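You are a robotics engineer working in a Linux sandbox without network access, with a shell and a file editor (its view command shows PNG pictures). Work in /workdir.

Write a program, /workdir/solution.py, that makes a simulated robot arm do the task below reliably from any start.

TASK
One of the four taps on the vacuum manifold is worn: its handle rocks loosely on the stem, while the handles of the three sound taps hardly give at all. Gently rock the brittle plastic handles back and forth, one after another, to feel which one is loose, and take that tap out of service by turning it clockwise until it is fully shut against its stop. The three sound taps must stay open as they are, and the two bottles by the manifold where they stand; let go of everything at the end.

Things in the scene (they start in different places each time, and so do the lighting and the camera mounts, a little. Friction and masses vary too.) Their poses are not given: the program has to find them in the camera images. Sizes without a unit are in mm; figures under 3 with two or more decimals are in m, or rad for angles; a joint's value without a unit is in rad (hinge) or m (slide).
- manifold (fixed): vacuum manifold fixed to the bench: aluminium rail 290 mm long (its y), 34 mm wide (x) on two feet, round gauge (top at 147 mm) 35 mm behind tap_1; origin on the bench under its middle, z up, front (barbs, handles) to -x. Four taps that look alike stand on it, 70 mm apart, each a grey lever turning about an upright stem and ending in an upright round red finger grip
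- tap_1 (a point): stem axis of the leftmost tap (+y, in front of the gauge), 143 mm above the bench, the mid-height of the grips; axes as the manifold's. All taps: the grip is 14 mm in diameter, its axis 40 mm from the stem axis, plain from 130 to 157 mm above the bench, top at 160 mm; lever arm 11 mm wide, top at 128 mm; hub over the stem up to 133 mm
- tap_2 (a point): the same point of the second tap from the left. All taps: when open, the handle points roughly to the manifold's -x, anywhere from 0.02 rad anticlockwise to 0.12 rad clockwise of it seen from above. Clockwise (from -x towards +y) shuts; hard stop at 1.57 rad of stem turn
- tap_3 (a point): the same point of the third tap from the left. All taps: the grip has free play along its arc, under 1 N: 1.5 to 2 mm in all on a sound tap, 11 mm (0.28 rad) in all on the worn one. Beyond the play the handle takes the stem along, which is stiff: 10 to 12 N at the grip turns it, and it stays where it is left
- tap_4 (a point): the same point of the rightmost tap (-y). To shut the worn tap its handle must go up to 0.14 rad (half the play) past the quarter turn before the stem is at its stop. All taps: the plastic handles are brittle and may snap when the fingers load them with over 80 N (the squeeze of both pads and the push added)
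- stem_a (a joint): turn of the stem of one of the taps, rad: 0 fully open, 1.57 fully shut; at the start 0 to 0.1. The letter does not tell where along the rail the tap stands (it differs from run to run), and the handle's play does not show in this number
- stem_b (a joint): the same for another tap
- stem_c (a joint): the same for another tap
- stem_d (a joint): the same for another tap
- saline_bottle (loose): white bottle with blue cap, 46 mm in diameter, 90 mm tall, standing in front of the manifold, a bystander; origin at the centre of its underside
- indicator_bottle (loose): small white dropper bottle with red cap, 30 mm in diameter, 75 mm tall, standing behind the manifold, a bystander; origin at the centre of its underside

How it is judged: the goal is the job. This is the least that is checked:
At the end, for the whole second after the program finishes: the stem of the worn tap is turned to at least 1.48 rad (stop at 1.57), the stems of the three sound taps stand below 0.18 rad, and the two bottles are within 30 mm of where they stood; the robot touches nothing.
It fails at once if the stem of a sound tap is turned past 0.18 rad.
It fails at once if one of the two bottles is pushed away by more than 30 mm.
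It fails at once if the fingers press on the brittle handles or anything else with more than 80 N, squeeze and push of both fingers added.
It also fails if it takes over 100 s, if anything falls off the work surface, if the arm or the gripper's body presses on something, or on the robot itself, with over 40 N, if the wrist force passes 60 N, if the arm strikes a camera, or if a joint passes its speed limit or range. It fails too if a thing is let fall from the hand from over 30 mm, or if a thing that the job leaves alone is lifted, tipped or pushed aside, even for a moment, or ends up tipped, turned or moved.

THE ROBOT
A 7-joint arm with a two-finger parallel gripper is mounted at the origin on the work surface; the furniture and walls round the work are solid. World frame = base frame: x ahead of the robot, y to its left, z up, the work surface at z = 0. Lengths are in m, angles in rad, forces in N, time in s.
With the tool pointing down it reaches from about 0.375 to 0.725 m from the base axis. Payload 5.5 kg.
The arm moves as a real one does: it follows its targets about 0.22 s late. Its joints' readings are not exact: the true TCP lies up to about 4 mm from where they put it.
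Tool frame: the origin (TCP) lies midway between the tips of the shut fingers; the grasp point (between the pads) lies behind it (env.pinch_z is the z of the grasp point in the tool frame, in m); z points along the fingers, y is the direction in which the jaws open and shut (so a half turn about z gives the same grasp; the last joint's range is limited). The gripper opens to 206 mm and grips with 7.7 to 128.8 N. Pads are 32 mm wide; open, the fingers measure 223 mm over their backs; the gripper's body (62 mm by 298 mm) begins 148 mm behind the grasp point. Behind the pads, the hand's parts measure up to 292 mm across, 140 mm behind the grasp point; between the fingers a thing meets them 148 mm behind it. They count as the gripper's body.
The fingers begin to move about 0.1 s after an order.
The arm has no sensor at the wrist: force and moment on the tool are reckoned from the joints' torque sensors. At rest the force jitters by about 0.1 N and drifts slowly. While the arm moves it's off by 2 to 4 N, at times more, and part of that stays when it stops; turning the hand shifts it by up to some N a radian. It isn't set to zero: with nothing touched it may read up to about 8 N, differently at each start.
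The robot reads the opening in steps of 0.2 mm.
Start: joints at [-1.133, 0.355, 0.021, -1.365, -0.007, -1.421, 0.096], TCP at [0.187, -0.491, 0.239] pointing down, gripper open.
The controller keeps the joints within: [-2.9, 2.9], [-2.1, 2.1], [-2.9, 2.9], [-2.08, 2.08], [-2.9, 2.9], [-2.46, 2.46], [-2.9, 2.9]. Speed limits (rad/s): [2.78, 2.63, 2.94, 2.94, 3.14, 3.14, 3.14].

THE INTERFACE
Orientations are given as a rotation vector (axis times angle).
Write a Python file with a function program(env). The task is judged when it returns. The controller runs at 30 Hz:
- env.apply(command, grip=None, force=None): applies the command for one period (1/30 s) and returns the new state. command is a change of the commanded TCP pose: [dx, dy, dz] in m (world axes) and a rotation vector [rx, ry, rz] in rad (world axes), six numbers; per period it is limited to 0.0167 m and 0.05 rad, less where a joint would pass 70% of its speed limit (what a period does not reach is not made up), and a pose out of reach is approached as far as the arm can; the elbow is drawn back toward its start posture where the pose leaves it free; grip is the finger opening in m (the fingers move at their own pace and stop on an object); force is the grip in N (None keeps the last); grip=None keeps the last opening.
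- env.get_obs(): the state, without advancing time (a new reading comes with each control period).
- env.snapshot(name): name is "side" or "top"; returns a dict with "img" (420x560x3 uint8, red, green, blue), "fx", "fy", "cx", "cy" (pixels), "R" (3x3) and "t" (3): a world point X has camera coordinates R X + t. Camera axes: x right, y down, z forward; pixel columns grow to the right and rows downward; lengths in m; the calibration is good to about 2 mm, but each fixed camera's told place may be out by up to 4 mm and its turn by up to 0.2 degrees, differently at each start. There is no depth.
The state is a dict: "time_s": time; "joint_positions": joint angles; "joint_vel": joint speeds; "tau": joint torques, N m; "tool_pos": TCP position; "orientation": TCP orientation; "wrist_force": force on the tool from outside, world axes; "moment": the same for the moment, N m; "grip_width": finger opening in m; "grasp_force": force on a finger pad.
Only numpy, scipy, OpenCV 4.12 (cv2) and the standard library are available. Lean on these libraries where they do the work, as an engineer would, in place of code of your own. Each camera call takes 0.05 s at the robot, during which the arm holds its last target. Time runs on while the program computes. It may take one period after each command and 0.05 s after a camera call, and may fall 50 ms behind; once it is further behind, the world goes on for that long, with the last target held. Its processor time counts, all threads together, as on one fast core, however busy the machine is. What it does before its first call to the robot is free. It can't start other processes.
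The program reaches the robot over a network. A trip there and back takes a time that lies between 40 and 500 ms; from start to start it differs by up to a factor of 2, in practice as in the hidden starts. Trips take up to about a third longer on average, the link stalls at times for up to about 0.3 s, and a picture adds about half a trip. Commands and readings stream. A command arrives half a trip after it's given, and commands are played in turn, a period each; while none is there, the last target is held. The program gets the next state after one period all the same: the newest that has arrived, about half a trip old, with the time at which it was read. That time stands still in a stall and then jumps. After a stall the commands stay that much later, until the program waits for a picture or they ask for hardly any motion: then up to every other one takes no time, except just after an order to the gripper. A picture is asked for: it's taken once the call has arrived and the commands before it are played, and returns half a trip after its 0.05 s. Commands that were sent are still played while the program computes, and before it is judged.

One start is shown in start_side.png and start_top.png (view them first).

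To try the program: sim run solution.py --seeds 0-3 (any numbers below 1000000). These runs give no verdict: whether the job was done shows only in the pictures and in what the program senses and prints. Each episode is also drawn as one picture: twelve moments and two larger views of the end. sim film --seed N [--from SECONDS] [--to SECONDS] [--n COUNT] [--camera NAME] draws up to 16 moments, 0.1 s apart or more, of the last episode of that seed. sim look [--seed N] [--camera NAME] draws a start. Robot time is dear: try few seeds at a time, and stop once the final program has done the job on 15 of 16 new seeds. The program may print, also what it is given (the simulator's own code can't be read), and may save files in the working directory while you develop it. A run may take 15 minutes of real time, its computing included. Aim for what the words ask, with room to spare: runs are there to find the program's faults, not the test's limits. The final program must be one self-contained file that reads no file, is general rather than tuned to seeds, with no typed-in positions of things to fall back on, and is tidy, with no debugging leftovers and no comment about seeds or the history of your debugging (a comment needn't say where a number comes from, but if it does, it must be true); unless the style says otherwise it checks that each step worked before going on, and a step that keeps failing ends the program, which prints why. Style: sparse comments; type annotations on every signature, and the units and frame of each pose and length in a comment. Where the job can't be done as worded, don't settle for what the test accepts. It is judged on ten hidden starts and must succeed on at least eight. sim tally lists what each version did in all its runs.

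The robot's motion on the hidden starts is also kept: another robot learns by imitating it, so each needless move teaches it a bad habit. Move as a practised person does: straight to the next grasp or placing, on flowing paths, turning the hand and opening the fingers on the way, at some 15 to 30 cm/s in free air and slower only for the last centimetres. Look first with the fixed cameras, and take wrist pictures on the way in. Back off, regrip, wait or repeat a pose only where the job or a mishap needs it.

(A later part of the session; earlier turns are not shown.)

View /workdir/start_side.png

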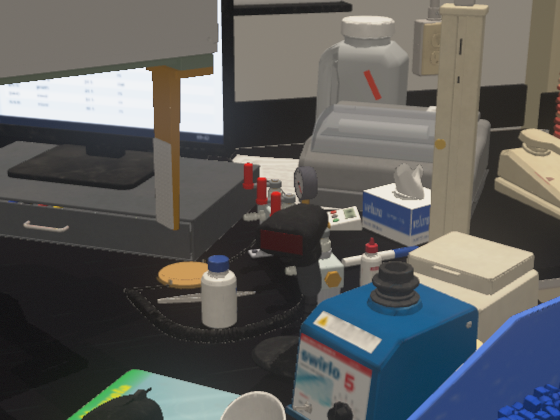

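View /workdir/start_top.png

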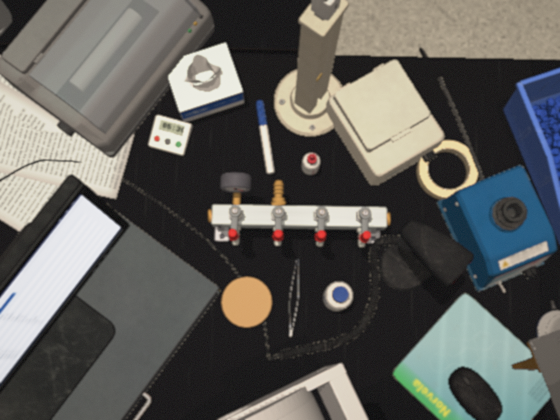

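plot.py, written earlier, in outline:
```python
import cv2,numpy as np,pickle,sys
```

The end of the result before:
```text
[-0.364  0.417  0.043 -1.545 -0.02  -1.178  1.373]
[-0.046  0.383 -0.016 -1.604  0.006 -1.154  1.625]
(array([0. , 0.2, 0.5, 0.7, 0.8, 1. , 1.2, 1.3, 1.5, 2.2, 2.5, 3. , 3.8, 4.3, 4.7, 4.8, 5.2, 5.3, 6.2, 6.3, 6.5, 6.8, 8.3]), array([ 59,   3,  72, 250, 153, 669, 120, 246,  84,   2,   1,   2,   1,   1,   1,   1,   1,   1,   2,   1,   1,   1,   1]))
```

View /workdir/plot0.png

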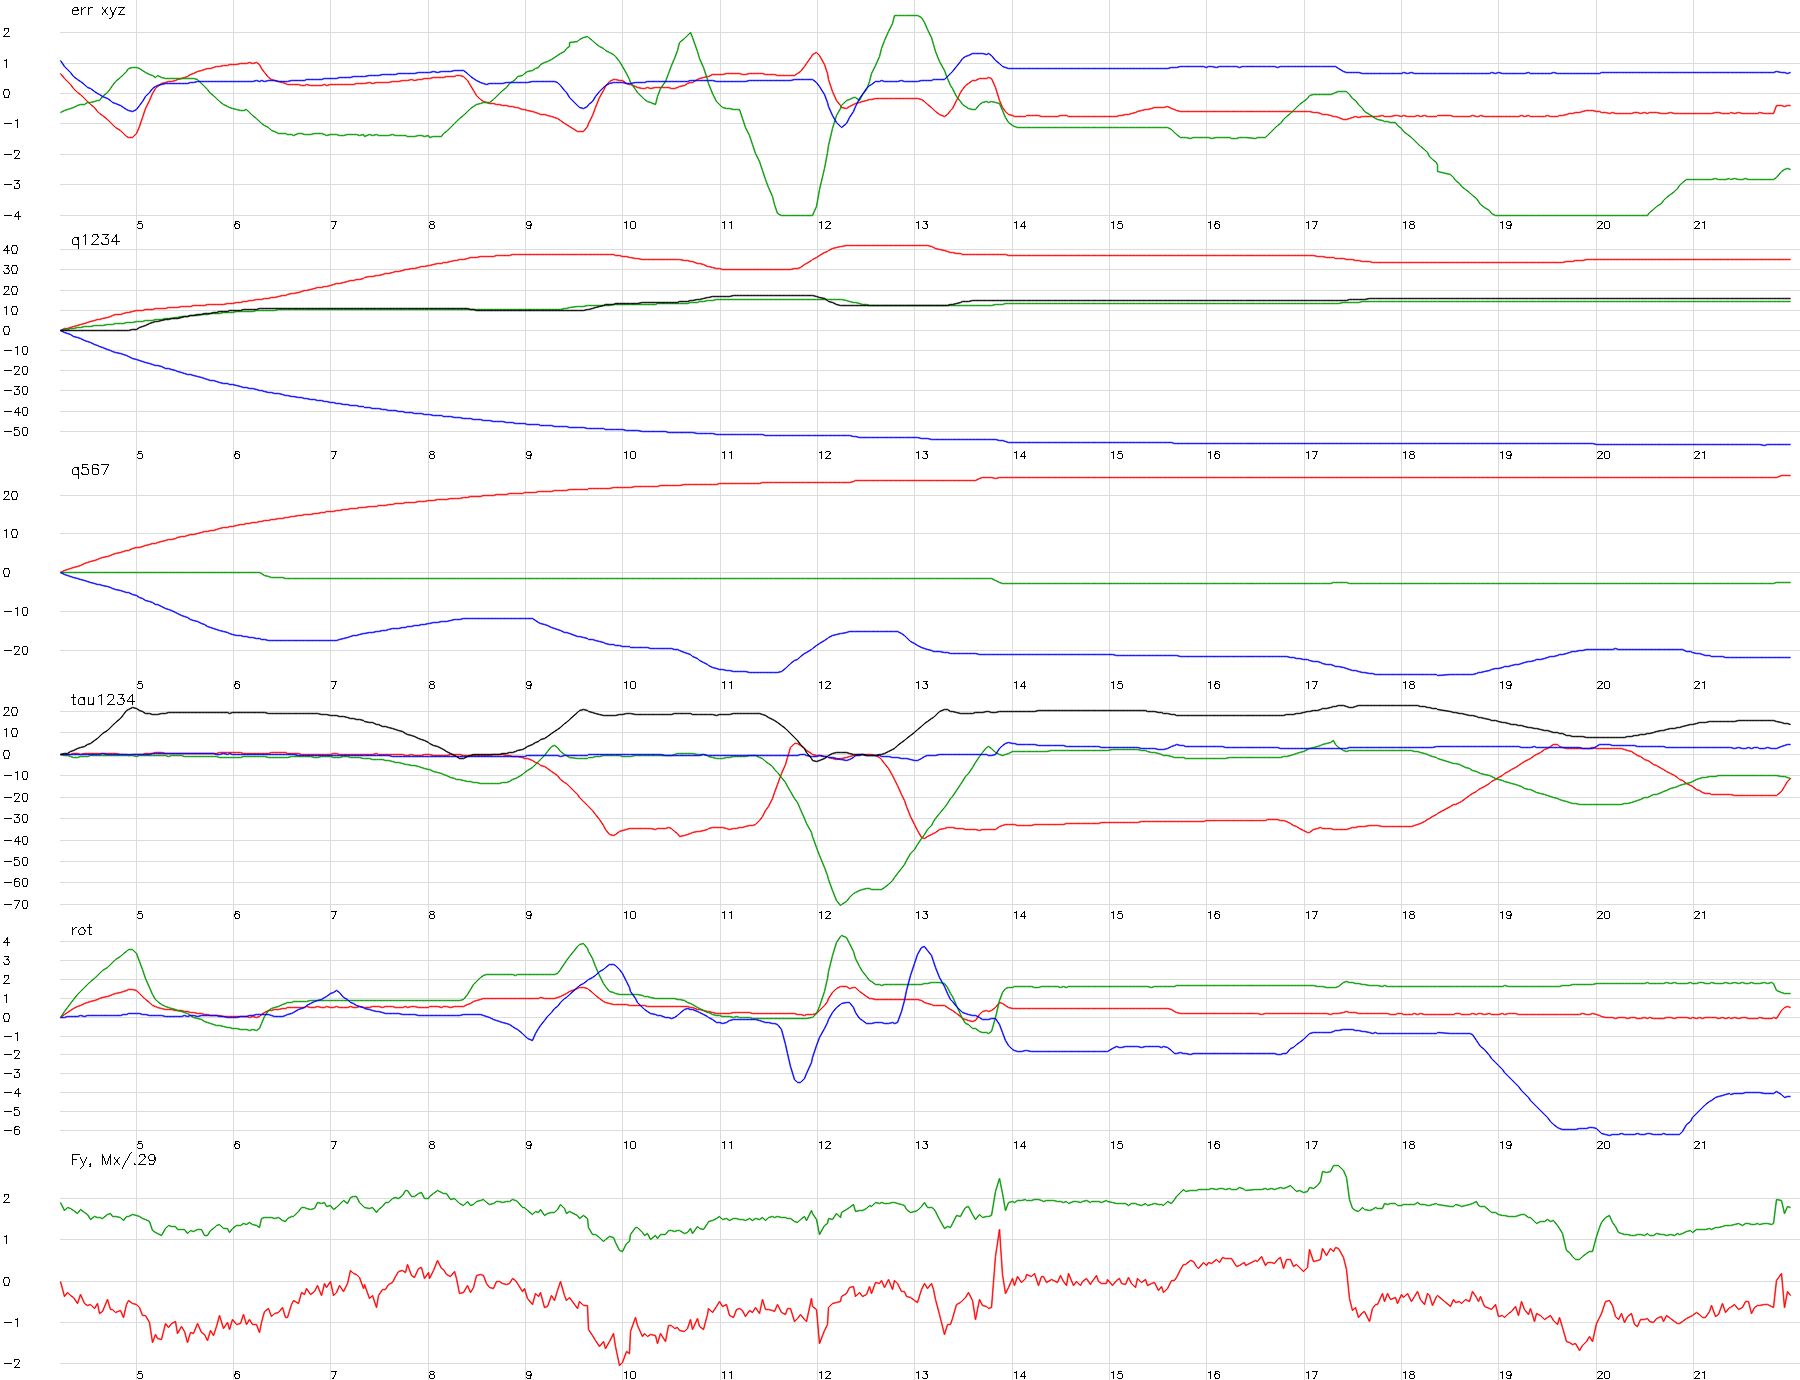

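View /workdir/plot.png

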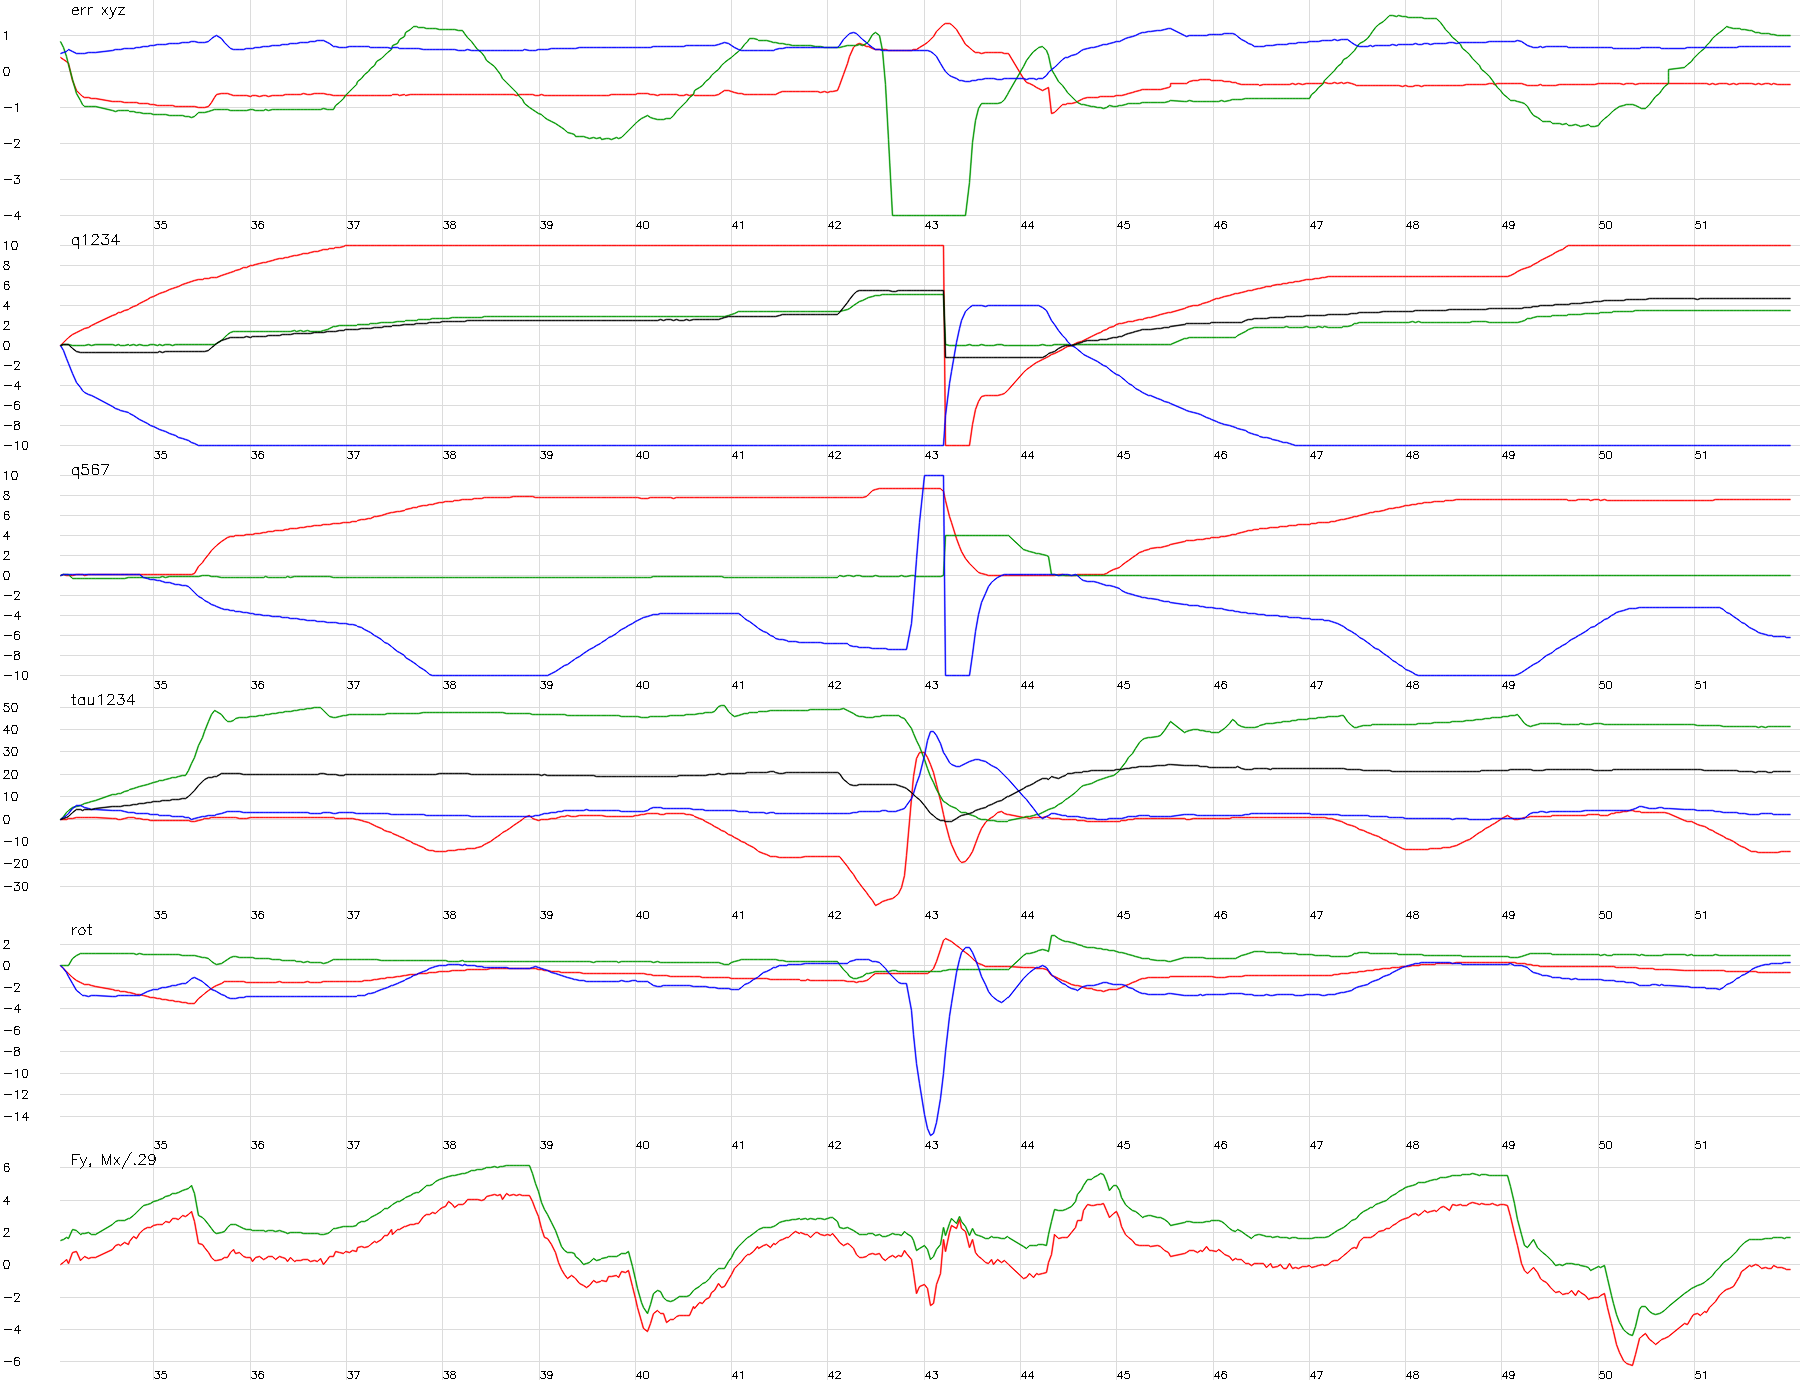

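```bash
cd /workdir; cat > solution.py <<'E'
"""Find the worn tap of the vacuum manifold by feel and turn it shut.

Units are m, rad, N and s. Positions are in the world frame unless noted. A heading is the
direction of a horizontal line, anticlockwise from world +x seen from above. A handle's angle
is clockwise from the manifold's -x.

The hand points down with its jaws along the lever, so closing on a grip cannot turn it, and
the open fingers can glide along the row from one grip to the next.
"""
from collections import deque
from dataclasses import dataclass
from itertools import combinations
from typing import Any

import cv2
import numpy as np
from scipy.spatial.transform import Rotation

DT = 1 / 30

# Manifold: lengths in m, heights above the bench, handle angles in rad.
TAP_OFFSETS = np.array([0.105, 0.035, -0.035, -0.105])  # taps 1 to 4 along the manifold's y
LEVER = 0.040
GRIP_RADIUS = 0.007
GRIP_Z = 0.145
MEAN_OPEN_ANGLE = 0.05
STOP_ANGLE = 1.71  # worn handle with its stem at the stop

# Hand: TCP heights above the bench and finger openings in m, forces in N.
WORK_Z = 0.141
CLEAR_Z = 0.200
ENTRY_OPENING = 0.044
GLIDE_OPENING = 0.030
HELD_WIDTH = 0.0135  # opening with both pads on a grip
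CLOSING_SPEED = 0.04  # m/s
ROCK_SQUEEZE = 7.7
TURN_SQUEEZE = 15.0
BUMP_FORCE = 25.0

# Rocking: lengths in m along the grip's arc.
ROCK_SPEED = 0.003  # m/s
FEEL_FORCES = (5.0, 7.0)  # N that mark the end of the play, in the first and second round
FORTH_TRAVEL = 0.0035
LOOSE_TRAVEL = 0.006
ARM_SLACK = 0.0035  # commanded motion that joint friction swallows on a reversal

# Shutting.
STOP_FORCE = 22.0  # N
CREEP_SPEED = 0.008  # m/s
# Share of the handle's turn that the hand follows at taps 1 to 4. Following swings the wide
# gripper body clear of the post behind the rail, but at tap 1 would swing it into the monitor.
HAND_FOLLOW = (0.0, 0.4, 0.4, 0.4)


class StepFailed(Exception):
    """A step did not work; the message says why."""


def unit(heading: float) -> np.ndarray:
    """Horizontal unit vector, world frame."""
    return np.array([np.cos(heading), np.sin(heading), 0.0])


def ease(fraction: float) -> float:
    """Minimum-jerk ramp from 0 to 1."""
    s = float(np.clip(fraction, 0.0, 1.0))
    return s**3 * (10 - 15 * s + 6 * s * s)


def ticks(duration: float) -> np.ndarray:
    """Elapsed time in s at the end of each control period."""
    return DT * np.arange(1, round(duration / DT) + 1)


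@dataclass
class Tap:
    number: int
    grip: np.ndarray  # TCP position that holds the grip, m, world frame
    angle: float  # handle angle, rad
    yaw: float  # heading of the manifold's x, rad

    def inward(self, angle: float) -> np.ndarray:
        """Unit vector from grip to stem at a handle angle, world frame."""
        return unit(self.yaw - angle)

    def clockwise(self, angle: float) -> np.ndarray:
        """Unit vector along the grip's arc at a handle angle, world frame."""
        return unit(self.yaw - angle + np.pi / 2)

    @property
    def stem(self) -> np.ndarray:
        """Stem axis at working height, m, world frame."""
        return self.grip + LEVER * self.inward(self.angle)


class Arm:
    """Keeps the commanded pose of the downward-pointing hand and the newest readings."""

    def __init__(self, env: Any) -> None:
        self.env = env
        self.state = env.get_obs()
        self.target = np.array(self.state["tool_pos"])  # commanded TCP, m, world frame
        self.rotation = Rotation.from_rotvec(self.state["orientation"])  # tool to world
        jaws = self.rotation.apply([0.0, 1.0, 0.0])
        self.heading = float(np.arctan2(jaws[1], jaws[0]))  # of the tool's y, rad
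        self.opening = float(self.state["grip_width"])  # commanded, m
        self.forces = deque([np.array(self.state["wrist_force"])], maxlen=4)
        self.bias = self.forces[-1]
        self.fresh = True

    @property
    def position(self) -> np.ndarray:
        """Measured TCP, m, world frame."""
        return np.array(self.state["tool_pos"])

    @property
    def force(self) -> np.ndarray:
        """Force on the hand, N, world axes."""
        return self.forces[-1] - self.bias

    @property
    def width(self) -> float:
        """Measured finger opening, m."""
        return float(self.state["grip_width"])

    def tare(self) -> None:
        self.bias = np.mean(self.forces, axis=0)

    def nearest_heading(self, heading: float) -> float:
        """The heading, or its half turn, that is closer to the present one."""
        return self.heading + (heading - self.heading + np.pi / 2) % np.pi - np.pi / 2

    def step(self, target: np.ndarray, heading: float | None = None,
             opening: float | None = None, squeeze: float | None = None) -> None:
        """Command one period: TCP target (m, world frame), jaw heading, opening (m), grip (N)."""
        self.heading = self.heading if heading is None else heading
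        self.opening = self.opening if opening is None else opening
        rotation = Rotation.from_euler("xz", [np.pi, self.heading + np.pi / 2])
        command = np.r_[target - self.target, (rotation * self.rotation.inv()).as_rotvec()]
        state = self.env.apply(command, grip=opening, force=squeeze)
        self.fresh = state["time_s"] > self.state["time_s"]
        self.state, self.target, self.rotation = state, np.array(target), rotation
        self.forces.append(np.array(state["wrist_force"]))

    def move(self, goal: np.ndarray, duration: float, heading: float | None = None) -> None:
        """Smooth straight move of the TCP to goal (m, world frame)."""
        start, start_heading = self.target, self.heading
        turn = 0.0 if heading is None else self.nearest_heading(heading) - start_heading
        for t in ticks(duration):
            s = ease(t / duration)
            self.step(start + s * (goal - start), start_heading + s * turn)
            self.check_bump()

    def check_bump(self) -> None:
        if self.state["grasp_force"] < 1.0 and np.linalg.norm(self.force) > BUMP_FORCE:
            raise StepFailed("the hand bumped into something")


def red_spots(shot: dict[str, Any]) -> np.ndarray:
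    """World x, y (m) of the grip-sized red spots in a picture, taken to lie at grip height."""
    image = shot["img"].astype(np.float32)
    redness = (image[..., 0] - image[..., 1:].max(axis=2)) / (image[..., 0] + 20)
    _, _, stats, centres = cv2.connectedComponentsWithStats((redness > 0.4).astype(np.uint8))
    area = stats[:, cv2.CC_STAT_AREA]
    pixels = centres[(area > 30) & (area < 220)]
    rotation = np.asarray(shot["R"])
    eye = -rotation.T @ np.asarray(shot["t"])
    slopes = (pixels - [shot["cx"], shot["cy"]]) / [shot["fx"], shot["fy"]]
    rays = np.c_[slopes, np.ones(len(pixels))] @ rotation
    return (eye + rays * (GRIP_Z - eye[2]) / rays[:, 2:])[:, :2]


def fit_row(grips: np.ndarray) -> tuple[float, list[Tap]]:
    """Read four points (world x, y, m) as the grips; gives the misfit (m) and taps 1 to 4."""
    grips = grips[np.argsort(-grips[:, 1])]
    centred = grips - grips.mean(axis=0)
    along = TAP_OFFSETS @ centred
    along /= np.linalg.norm(along)
    misfit = float(np.linalg.norm(centred - np.outer(TAP_OFFSETS, along), axis=1).max())
    yaw = float(np.arctan2(-along[0], along[1]))
    angles = MEAN_OPEN_ANGLE + (centred @ along - TAP_OFFSETS) / LEVER
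    return misfit, [Tap(i + 1, np.r_[grips[i], WORK_Z], angles[i], yaw) for i in range(4)]


def find_taps(env: Any) -> list[Tap]:
    for _ in range(3):
        spots = red_spots(env.snapshot("top"))
        rows = [fit_row(np.array(four)) for four in combinations(spots, 4)]
        misfit, taps = min(rows, key=lambda row: row[0], default=(np.inf, []))
        if misfit < 0.007:
            return taps
    raise StepFailed("the top camera shows no row of four red grips")


def approach(arm: Arm, tap: Tap) -> None:
    """Sweep over the clutter and curve down so that the fingers straddle the grip."""
    start, start_heading = arm.target, arm.heading
    turn = arm.nearest_heading(tap.yaw - tap.angle) - start_heading
    across = max(1.2, float(np.linalg.norm(tap.grip - start)) / 0.18)  # s
    overlap, descent = 0.8, 1.4  # s
    arm.step(start, opening=ENTRY_OPENING, squeeze=ROCK_SQUEEZE)
    for t in ticks(across - overlap + descent):
        s, down = ease(t / across), ease((t - across + overlap) / descent)
        arm.step(start + [s, s, down] * (tap.grip - start), start_heading + s * turn)
        arm.check_bump()


def grip_offset(arm: Arm) -> np.ndarray:
    """Held grip relative to the TCP along the jaws, m, world axes: one pad alone leaves a gap."""
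    jaws = unit(arm.heading)
    return -np.sign(arm.force @ jaws) * max(arm.width - HELD_WIDTH, 0.0) / 2 * jaws


def close_fingers(arm: Arm) -> bool:
    """Close gently, zeroing the force until the pads touch; True if they stopped on something."""
    touched = 0
    for _ in ticks(2.5):
        arm.step(arm.target, opening=max(arm.opening - CLOSING_SPEED * DT, 0.0))
        if arm.width < HELD_WIDTH - 0.004:
            return False
        if arm.state["grasp_force"] < 0.2 and not touched:
            arm.tare()
        touched += arm.state["grasp_force"] > 0.7 * ROCK_SQUEEZE
        if touched >= 3:
            return True
    return False


def grasp(arm: Arm, tap: Tap, taps: list[Tap]) -> None:
    """Take the grip, centre the hand on it, and correct all taps by where it was felt."""
    if not close_fingers(arm):
        raise StepFailed(f"the fingers did not find the grip of tap {tap.number}")
    inward = tap.inward(tap.angle)
    offset = grip_offset(arm)
    correction = ((arm.position + offset - tap.grip) @ inward) * inward
    for other in taps:
        other.grip = other.grip + correction
    tap.grip = np.r_[(arm.position + offset)[:2], WORK_Z]
    if np.linalg.norm(offset) > 0.0007:
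        arm.move(arm.target + offset, 0.4)


def stroke(arm: Arm, direction: np.ndarray, travel: float, limit: float, slack: float) -> bool:
    """Ease the grip along direction (world unit vector), after taking up the arm's slack (m).

    True if it goes travel (m) freely, False as soon as it resists with limit (N).
    """
    rearmost = arm.position @ direction
    for _ in ticks(8.0):
        if -arm.force @ direction > limit:
            return False
        rearmost = min(rearmost, arm.position @ direction)
        if arm.position @ direction - rearmost > travel:
            return True
        take_up = min(slack, 0.02 * DT)
        slack -= take_up
        # Do not press on blind while the link stalls.
        arm.step(arm.target + (take_up + arm.fresh * ROCK_SPEED * DT) * direction)
    raise StepFailed("the hand neither moved nor met resistance while rocking")


def is_loose(arm: Arm, tap: Tap, limit: float) -> bool:
    """Rock the held handle forth and back; only the worn one comes back a long way."""
    forth = tap.clockwise(tap.angle)
    stroke(arm, forth, FORTH_TRAVEL, limit, 0.0)
    return stroke(arm, -forth, LOOSE_TRAVEL, limit, ARM_SLACK)


def let_go(arm: Arm) -> None:
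    """Open the fingers while the arm relaxes to where it stands."""
    start, rest = arm.target, np.r_[arm.position[:2], arm.target[2]]
    arm.step(start, opening=GLIDE_OPENING)
    for t in ticks(1.5):
        arm.step(start + ease(t / 0.15) * (rest - start))
        if arm.width > GLIDE_OPENING - 0.006:
            return
    raise StepFailed("the fingers did not open")


def find_worn(arm: Arm, taps: list[Tap]) -> Tap:
    """Try the taps in turn from the near end; ends with the worn one held."""
    order = sorted(taps, key=lambda tap: np.linalg.norm(tap.grip - arm.target))
    approach(arm, order[0])
    for limit in FEEL_FORCES:
        for tap in order:
            if np.linalg.norm(tap.grip - arm.target) > 0.02:
                arm.move(tap.grip, 0.7, tap.yaw - tap.angle)
            grasp(arm, tap, taps)
            if is_loose(arm, tap, limit):
                print(f"tap {tap.number} is loose")
                return tap
            print(f"tap {tap.number} is firm")
            let_go(arm)
        order.reverse()
    raise StepFailed("no handle felt loose in two rounds")


def shut(arm: Arm, tap: Tap) -> None:
    """Carry the held grip round its arc, then creep on until the stop is felt."""
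    follow, start_heading = HAND_FOLLOW[tap.number - 1], arm.heading

    def step_to(angle: float) -> None:
        turned = angle - tap.angle
        # The hand runs ahead by as much as the round grip rolls along the pad.
        lead = GRIP_RADIUS * (1 - follow) * turned * tap.clockwise(tap.angle + follow * turned)
        arm.step(tap.stem - LEVER * tap.inward(angle) + lead,
                 start_heading - follow * turned, squeeze=TURN_SQUEEZE)
        if arm.width < HELD_WIDTH - 0.004:
            raise StepFailed("the grip slipped out of the fingers")

    def handle_angle() -> float:
        """From where the jaws hold the grip; valid while they lie roughly along the arc."""
        jaws = tap.inward(tap.angle + start_heading - arm.heading)
        reach = (arm.position + grip_offset(arm) - tap.stem) @ jaws
        return tap.angle + start_heading - arm.heading + np.arccos(np.clip(-reach / LEVER, -1, 1))

    first = tap.angle + (arm.target - tap.grip) @ tap.clockwise(tap.angle) / LEVER
    sweep, creep = 2.0, CREEP_SPEED / LEVER  # s, rad/s
    swing = STOP_ANGLE - 0.08 - first - creep * sweep
    for t in ticks(sweep + 2.0):
        angle = first + swing * ease(t / sweep) + creep * t
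        step_to(angle)
        if np.linalg.norm(arm.force) > 2 * BUMP_FORCE:
            raise StepFailed(f"tap {tap.number} jammed part way")
        pressing = t > sweep and -arm.force @ tap.clockwise(STOP_ANGLE) > STOP_FORCE
        if pressing and handle_angle() > STOP_ANGLE - 0.08:
            print(f"tap {tap.number} is shut: stop felt at {handle_angle():.2f} rad")
            return
    raise StepFailed(f"tap {tap.number} did not reach its stop: at {handle_angle():.2f} rad")


def withdraw(arm: Arm) -> None:
    let_go(arm)
    start = arm.target
    for t in ticks(0.7):
        arm.step(start + [0.0, 0.0, ease(t / 0.7) * max(CLEAR_Z - start[2], 0.0)])
    for _ in ticks(1.0):
        if arm.position[2] > CLEAR_Z - 0.015:
            return
        arm.step(arm.target)
    raise StepFailed("the hand did not lift clear")


def program(env: Any) -> None:
    arm = Arm(env)
    try:
        taps = find_taps(env)
        try:
            shut(arm, find_worn(arm, taps))
        finally:
            withdraw(arm)
    except StepFailed as reason:
        print(f"Stopped: {reason}")
E
cat > mk.sh <<'E'
# dev build: logs every period; afterwards moves the arm aside and measures the handles
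cat solution.py > dev.py
cat >> dev.py <<'P'

import pickle, sys
_program = program
class Spy:
    def __init__(s, env): s.env=env; s.L=[]; s.c=np.array(env.get_obs()['tool_pos']); s.S=[]
    def get_obs(s): return s.env.get_obs()
    def snapshot(s,n): s.S.append(s.env.snapshot(n)); return s.S[-1]
    def apply(s,c,grip=None,force=None):
        o=s.env.apply(c,grip=grip,force=force); s.c=s.c+c[:3]
        f=sys._getframe(2); a=sys._getframe(1).f_locals.get('self')
        s.L.append(dict(o,cmd=s.c,tag=f.f_code.co_name,bias=a.bias,head=a.heading)); return o
def program(env):
    s=Spy(env); _program(s); n=len(s.L)
    print('done at',s.L[-1]['time_s'])
    a=Arm(env); a.move(a.target+[0,0,.04],.4); a.move(np.array([.25,-.42,.25]),1.8); a.move(a.target,.3)
    e=env.snapshot('top'); sp=red_spots(e)
    taps=min((fit_row(np.array(f)) for f in combinations(red_spots(s.S[0]),4)),key=lambda r:r[0])[1]
    out=[]
    for t in taps:
        d=sp-t.stem[:2]; ang=np.arctan2(d@unit(t.yaw+np.pi/2)[:2],-d@unit(t.yaw)[:2]); r=np.linalg.norm(d,axis=1)
        k=np.argmin(np.abs(r-.04)+((ang<-.3)|(ang>2))); out.append('%.3f->%.3f'%(t.angle,ang[k]))
    print(out,'grip1',taps[0].grip[:2].round(3),'grip4',taps[3].grip[:2].round(3))
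    key='%d'%abs(taps[0].grip[0]*1e5); print('log',key)
    pickle.dump((s.L,s.S+[e],taps[0].yaw),open('data/r%s.pkl'%key,'wb'))
P
E
cat > pl.py <<'E'
from plot import *
out=[]
for k in sys.argv[1:]:
    L,S,yaw=pickle.load(open(f'data/r{k}.pkl','rb'));L=[l for l in L if l['time_s']>3];A=lambda k:np.array([l[k] for l in L])
    M=np.array([[np.cos(yaw),-np.sin(yaw),0],[np.sin(yaw),np.cos(yaw),0],[0,0,1]])
    t=A('time_s');p=A('tool_pos')@M*1e3;c=A('cmd')@M*1e3;f=(A('wrist_force')-A('bias'))@M;tag=A('tag');m=A('moment')@M
    ref=np.zeros_like(p);r=p[0];mr=np.zeros_like(p);mm=m[0]
    for i in range(len(t)):
        if tag[i]=='close_fingers':
            r=p[i]
            if L[i]['grasp_force']<.2: mm=m[max(i-3,0):i+1].mean(0)
        ref[i]=r;mr[i]=mm
    cl=lambda v,a=9:np.clip(v,-a,a)
    plot(t,[(k+' y cmd, y, Fy, Mx/L',[cl((c-ref)[:,1]),cl((p-ref)[:,1]),cl(f[:,1],12),cl((m-mr)[:,0]/.285,12)]),('Fx Fy Fz width',list(f.T)+[np.minimum(A('grip_width')*1e3,30)])],'plot.png',H=250)
    out.append(cv2.imread('plot.png'))
cv2.imwrite('plot.png',np.vstack(out))
E
sh mk.sh; sim run dev.py --seeds 0-2
```

```text
seed 0: ran (16.72 s)
  peaks (forces smoothed over 0.04 s; joint_speed as a share of its limit): {'wrist_N': 30.02, 'joint_speed': 0.35}
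  printed:
    tap 4 is loose
    tap 4 is shut: stop felt at 1.71 rad
    done at 12.6583
    ['0.059->0.057', '0.072->0.069', '0.032->0.030', '0.037->1.735'] grip1 [ 0.508 -0.008] grip4 [ 0.483 -0.217]
    log 50844
seed 1: ran (26.76 s)
  peaks (forces smoothed over 0.04 s; joint_speed as a share of its limit): {'wrist_N': 36.18, 'joint_speed': 0.37}
  printed:
    tap 4 is firm
    tap 3 is firm
    tap 2 is loose
    tap 2 is shut: stop felt at 1.81 rad
    done at 22.7083
    ['-0.003->-0.003', '0.113->1.747', '0.030->-0.012', '0.060->0.007'] grip1 [0.475 0.042] grip4 [ 0.493 -0.165]
    log 47518
seed 2: ran (17.49 s)
  peaks (forces smoothed over 0.04 s; joint_speed as a share of its limit): {'wrist_N': 29.53, 'joint_speed': 0.35}
  printed:
    tap 4 is loose
    tap 4 is shut: stop felt at 1.74 rad
    done at 13.2833
    ['0.051->0.049', '0.068->0.068', '0.032->0.032', '0.049->1.744'] grip1 [ 0.49  -0.004] grip4 [ 0.469 -0.213]
    log 49014
seed 0 drawn, picture: /workdir/pics/film_8_0.png
seed 1 drawn, picture: /workdir/pics/film_8_1.png
seed 2 drawn, picture: /workdir/pics/film_8_2.png
3 run
```

```bash
cd /workdir; python3 pl.py 50844 47518 49014
```

View /workdir/plot.png

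View /workdir/pics/film_8_1.png

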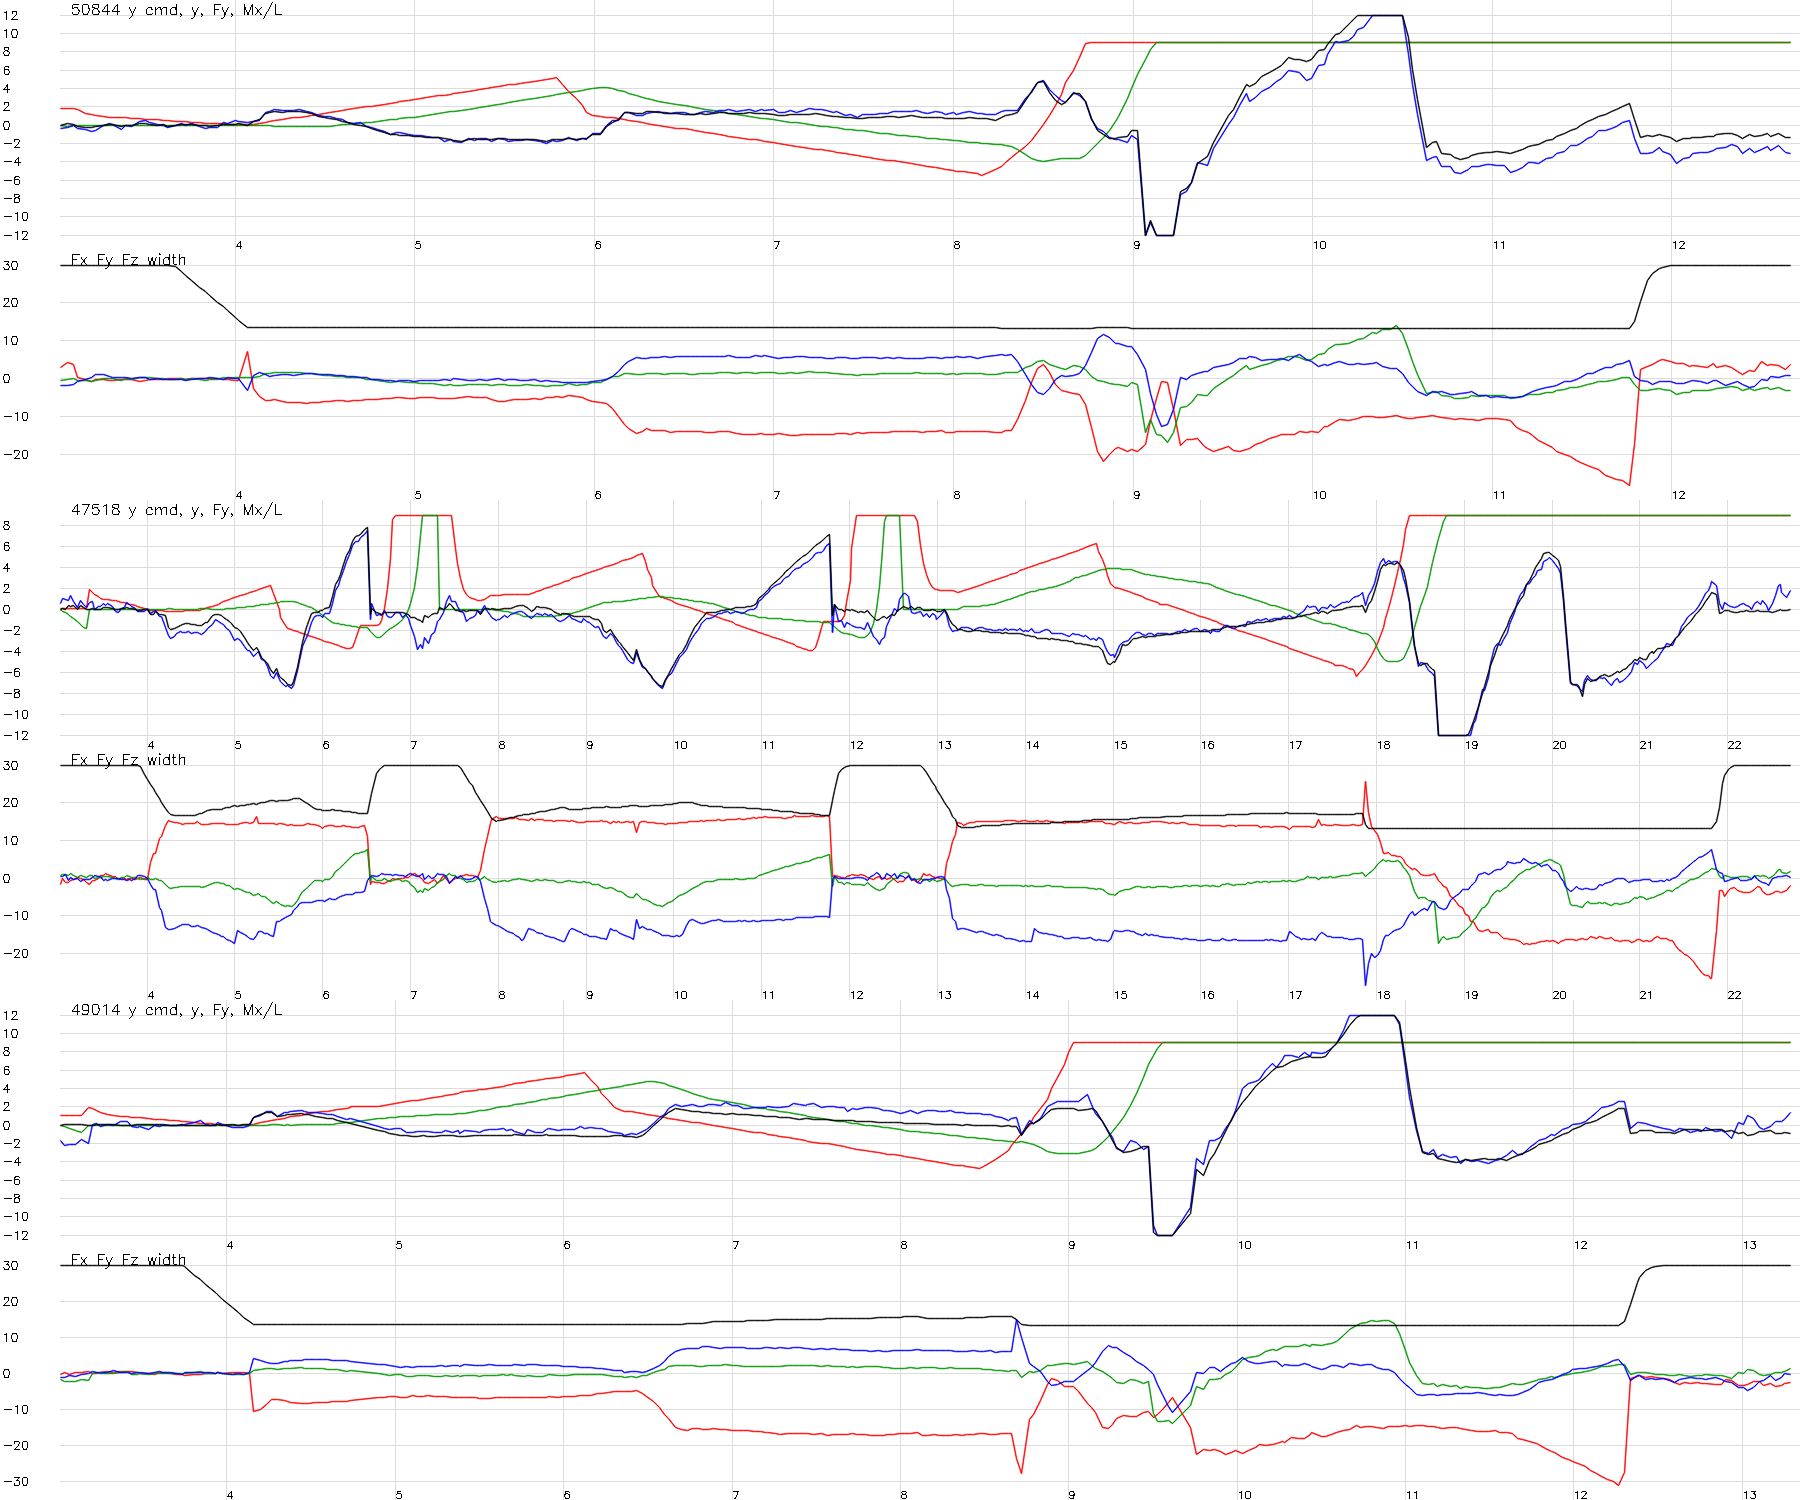

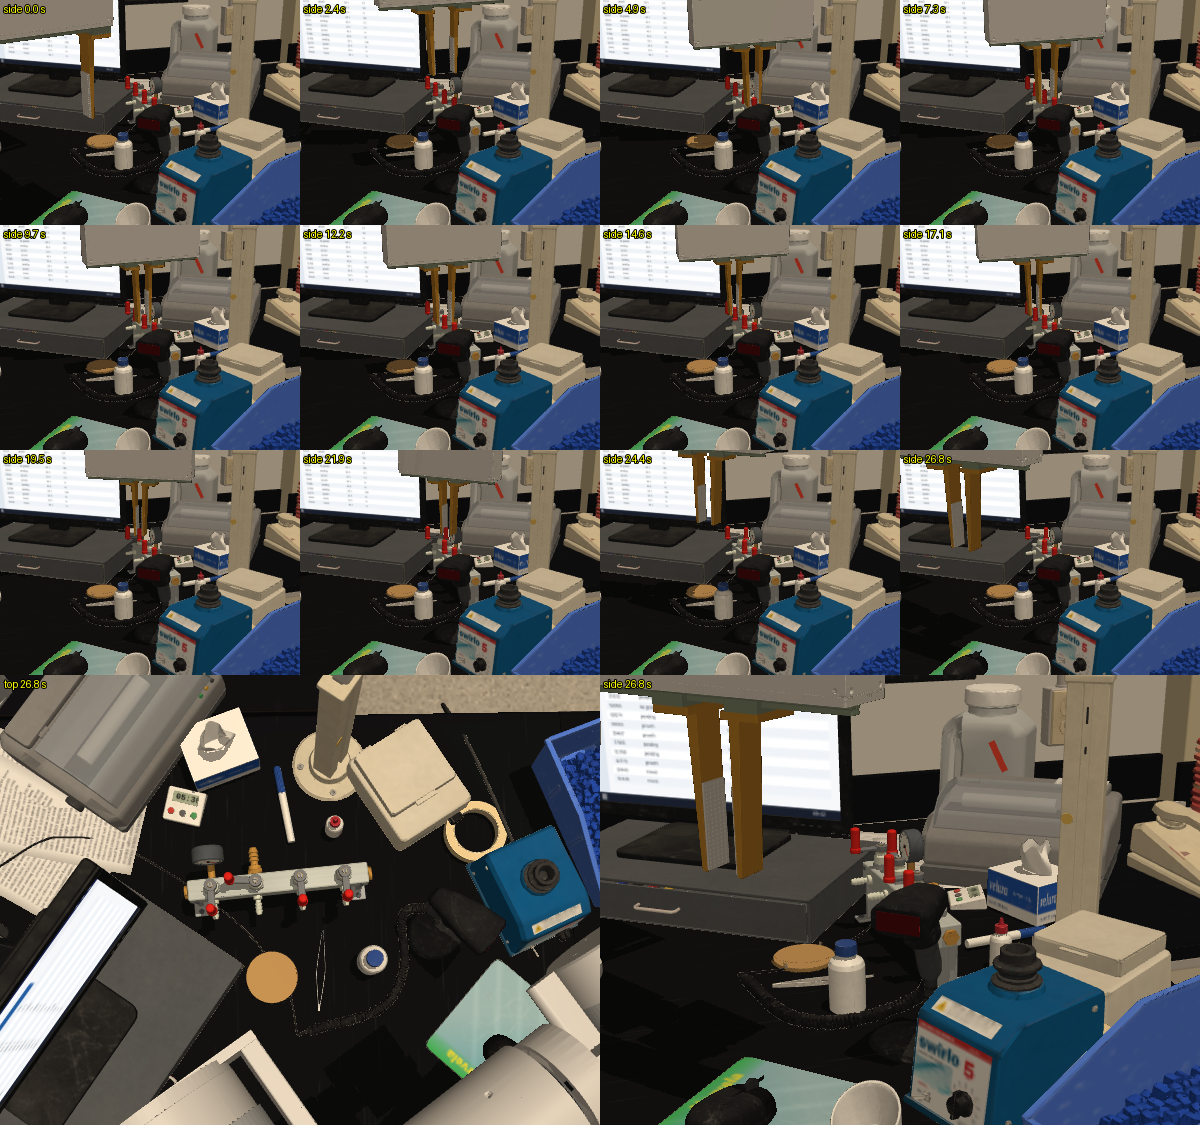

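```bash
cd /workdir; python3 - <<'E'
s=open('solution.py').read()
s=s.replace("return -np.sign(arm.force @ jaws)","return np.sign(arm.force @ jaws)")
s=s.replace('''    stroke(arm, forth, FORTH_TRAVEL, limit, 0.0)
    return stroke(arm, -forth, LOOSE_TRAVEL, limit, ARM_SLACK)
''','''    gave = stroke(arm, forth, FORTH_TRAVEL, limit, 0.0)
    if stroke(arm, -forth, LOOSE_TRAVEL, limit, ARM_SLACK):
        return True
    # A worn handle that stood at the back of its play shows it only on a further stroke.
    return gave and stroke(arm, forth, LOOSE_TRAVEL, limit, ARM_SLACK)
''')
s=s.replace('''        lead = GRIP_RADIUS * (1 - follow) * turned * tap.clockwise(tap.angle + follow * turned)
''','''        rolled = min(GRIP_RADIUS * (1 - follow) * turned, MAX_LEAD)
        lead = rolled * tap.clockwise(tap.angle + follow * turned)
''')
s=s.replace('''CREEP_SPEED = 0.008  # m/s
''','''CREEP_SPEED = 0.008  # m/s
MAX_LEAD = 0.007  # m the grip may travel along the pads
''')
open('solution.py','w').write(s)
E
cat > mz.py <<'E'
import pickle,sys,numpy as np
for k in sys.argv[1:]:
    L,S,yaw=pickle.load(open(f'data/r{k}.pkl','rb'));print(k)
    for i in range(8,len(L)-12):
        if L[i]['grasp_force']<.2 and L[i-1]['grasp_force']>=.2:
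            a=L[i-4:i-1];b=L[i+1:i+3];D=lambda k:np.mean([l[k] for l in a],0)-np.mean([l[k] for l in b],0)
            h=L[i]['head'];j=np.array([np.cos(h),np.sin(h),0]);n=np.array([-j[1],j[0],0]);F=D('wrist_force');M=D('moment')
            print('  t %.1f Fj %.1f Fn %.1f Mz %.3f  offset mm %.1f'%(L[i]['time_s'],F@j,F@n,M[2],1e3*(np.sign(F@j)*.007*(F@n)-M[2])/(F@j)))
E
python3 mz.py 50844 47518 49014
for s in $(seq 100 139); do sim look --seed $s --camera top; done | awk '{print $2}' > looks.txt
python3 - <<'E'
import sys,pickle,cv2,numpy as np
sys.path.insert(0,'/workdir')
from solution import *
sh=pickle.load(open('/workdir/data/p2_22111.pkl','rb'))['top']
for f in open('/workdir/looks.txt').read().split()+[f'/workdir/pics/look_{i}.png' for i in range(7,19)]:
    sh['img']=cv2.imread(f)[...,::-1];sp=red_spots(sh)
    m,t=min((fit_row(np.array(x)) for x in combinations(sp,4)),key=lambda r:r[0])
    im=sh['img'].astype(np.float32);r=(im[...,0]-im[...,1:].max(2))/(im[...,0]+20)
    st=cv2.connectedComponentsWithStats((r>.4).astype(np.uint8))[2][1:,4]
    print(len(sp),'%.1f %.2f'%(m*1e3,t[0].yaw),st[st>15],end=' | ')
E
```

```text
50844
  t 11.8 Fj 23.9 Fn 19.4 Mz -0.033  offset mm 7.1
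47518
  t 6.5 Fj -14.3 Fn -7.7 Mz 0.087  offset mm 2.3
  t 11.8 Fj -15.6 Fn -6.6 Mz 0.156  offset mm 7.0
  t 21.9 Fj 15.8 Fn 15.7 Mz -0.051  offset mm 10.2
49014
  t 12.3 Fj 21.9 Fn 19.7 Mz -0.026  offset mm 7.5
5 1.9 -0.12 [60 76 76 81 92] | 5 3.6 -0.01 [ 60  79 105 105  82] | 5 0.5 -0.02 [56 75 81 90 80] | 5 1.0 0.07 [ 61  86 109 107  79] | 5 2.1 -0.08 [ 65  89 103 109 115] | 5 2.4 0.02 [ 58 119 110  88 111] | 5 2.8 -0.03 [ 69  90 106 104  85] | 5 2.8 0.07 [ 60  80 106 106  78] | 5 2.5 -0.06 [ 64  80 106 113 112] | 5 2.7 -0.06 [ 62  87 111 117 107] | 5 2.1 -0.04 [ 59  84 108 118 107] | 5 3.1 0.05 [ 61  95 112 101  82] | 5 4.5 -0.09 [ 59  87 104 102 100] | 5 5.5 -0.01 [56 83 92 98 91] | 5 2.9 0.03 [ 63  99 109 113  89] | 5 0.8 0.06 [ 63  84 111  92  53] | 5 0.9 0.07 [59 88 92 95 85] | 5 4.3 -0.06 [57 69 88 96 75] | 5 2.7 -0.09 [ 63  92 103 103 107] | 5 3.0 -0.06 [ 58  85 111 117 112] | 5 4.4 0.04 [ 58  91 112 104 112] | 5 3.6 0.02 [54 82 84 96 99] | 5 2.1 -0.05 [57 83 89 96 92] | 5 1.6 -0.09 [ 61  86 113 118  90] | 5 0.8 0.06 [ 56  90 110 106  84] | 5 3.2 -0.09 [60 67 79 86 91] | 5 1.3 0.12 [ 65  94 109 102  85] | 5 1.3 0.09 [ 57  86 103  96  77] | 5 2.1 -0.00 [ 64  85 107 113 106] | 5 0.7 0.05 [ 62  93 112 109  86] | 5 1.4 -0.01 [ 61  78 102 104  81] | 5 3.5 -0.11 [ 61  85 108 112 104] | 5 2.6 0.05 [ 56  88 111  82  80] | 5 4.1 0.03 [ 60 105  95  81  99] | 5 0.8 0.06 [ 62  95 101 125  84] | 5 4.4 0.08 [ 60  98 110 105  97] | 5 4.8 -0.06 [60 79 97 90 88] | 5 2.7 0.04 [ 16  67 100 113  84 107] | 5 4.2 0.08 [54 86 95 89 83] | 5 4.0 -0.12 [ 61  83  95 105 103] | 5 2.5 -0.07 [ 64  88 106 116 109] | 5 4.5 -0.04 [ 66  87 114 108 105] | 5 4.0 -0.05 [60 79 89 88 88] | 5 2.5 -0.05 [ 64  89 107 116  99] | 5 4.4 0.08 [ 68 101 113 109  89] | 5 3.4 0.05 [ 65  90 110  83  97] | 5 4.1 -0.06 [63 78 98 96 89] | 5 1.7 -0.12 [ 61  80  98 108  91] | 5 4.1 -0.10 [ 58  79  96 100  97] | 5 1.4 -0.04 [ 59  87  94 101  99] | 5 2.3 0.10 [ 66 101 122 108  86] | 5 1.6 -0.10 [63 87 93 98 94] |
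```

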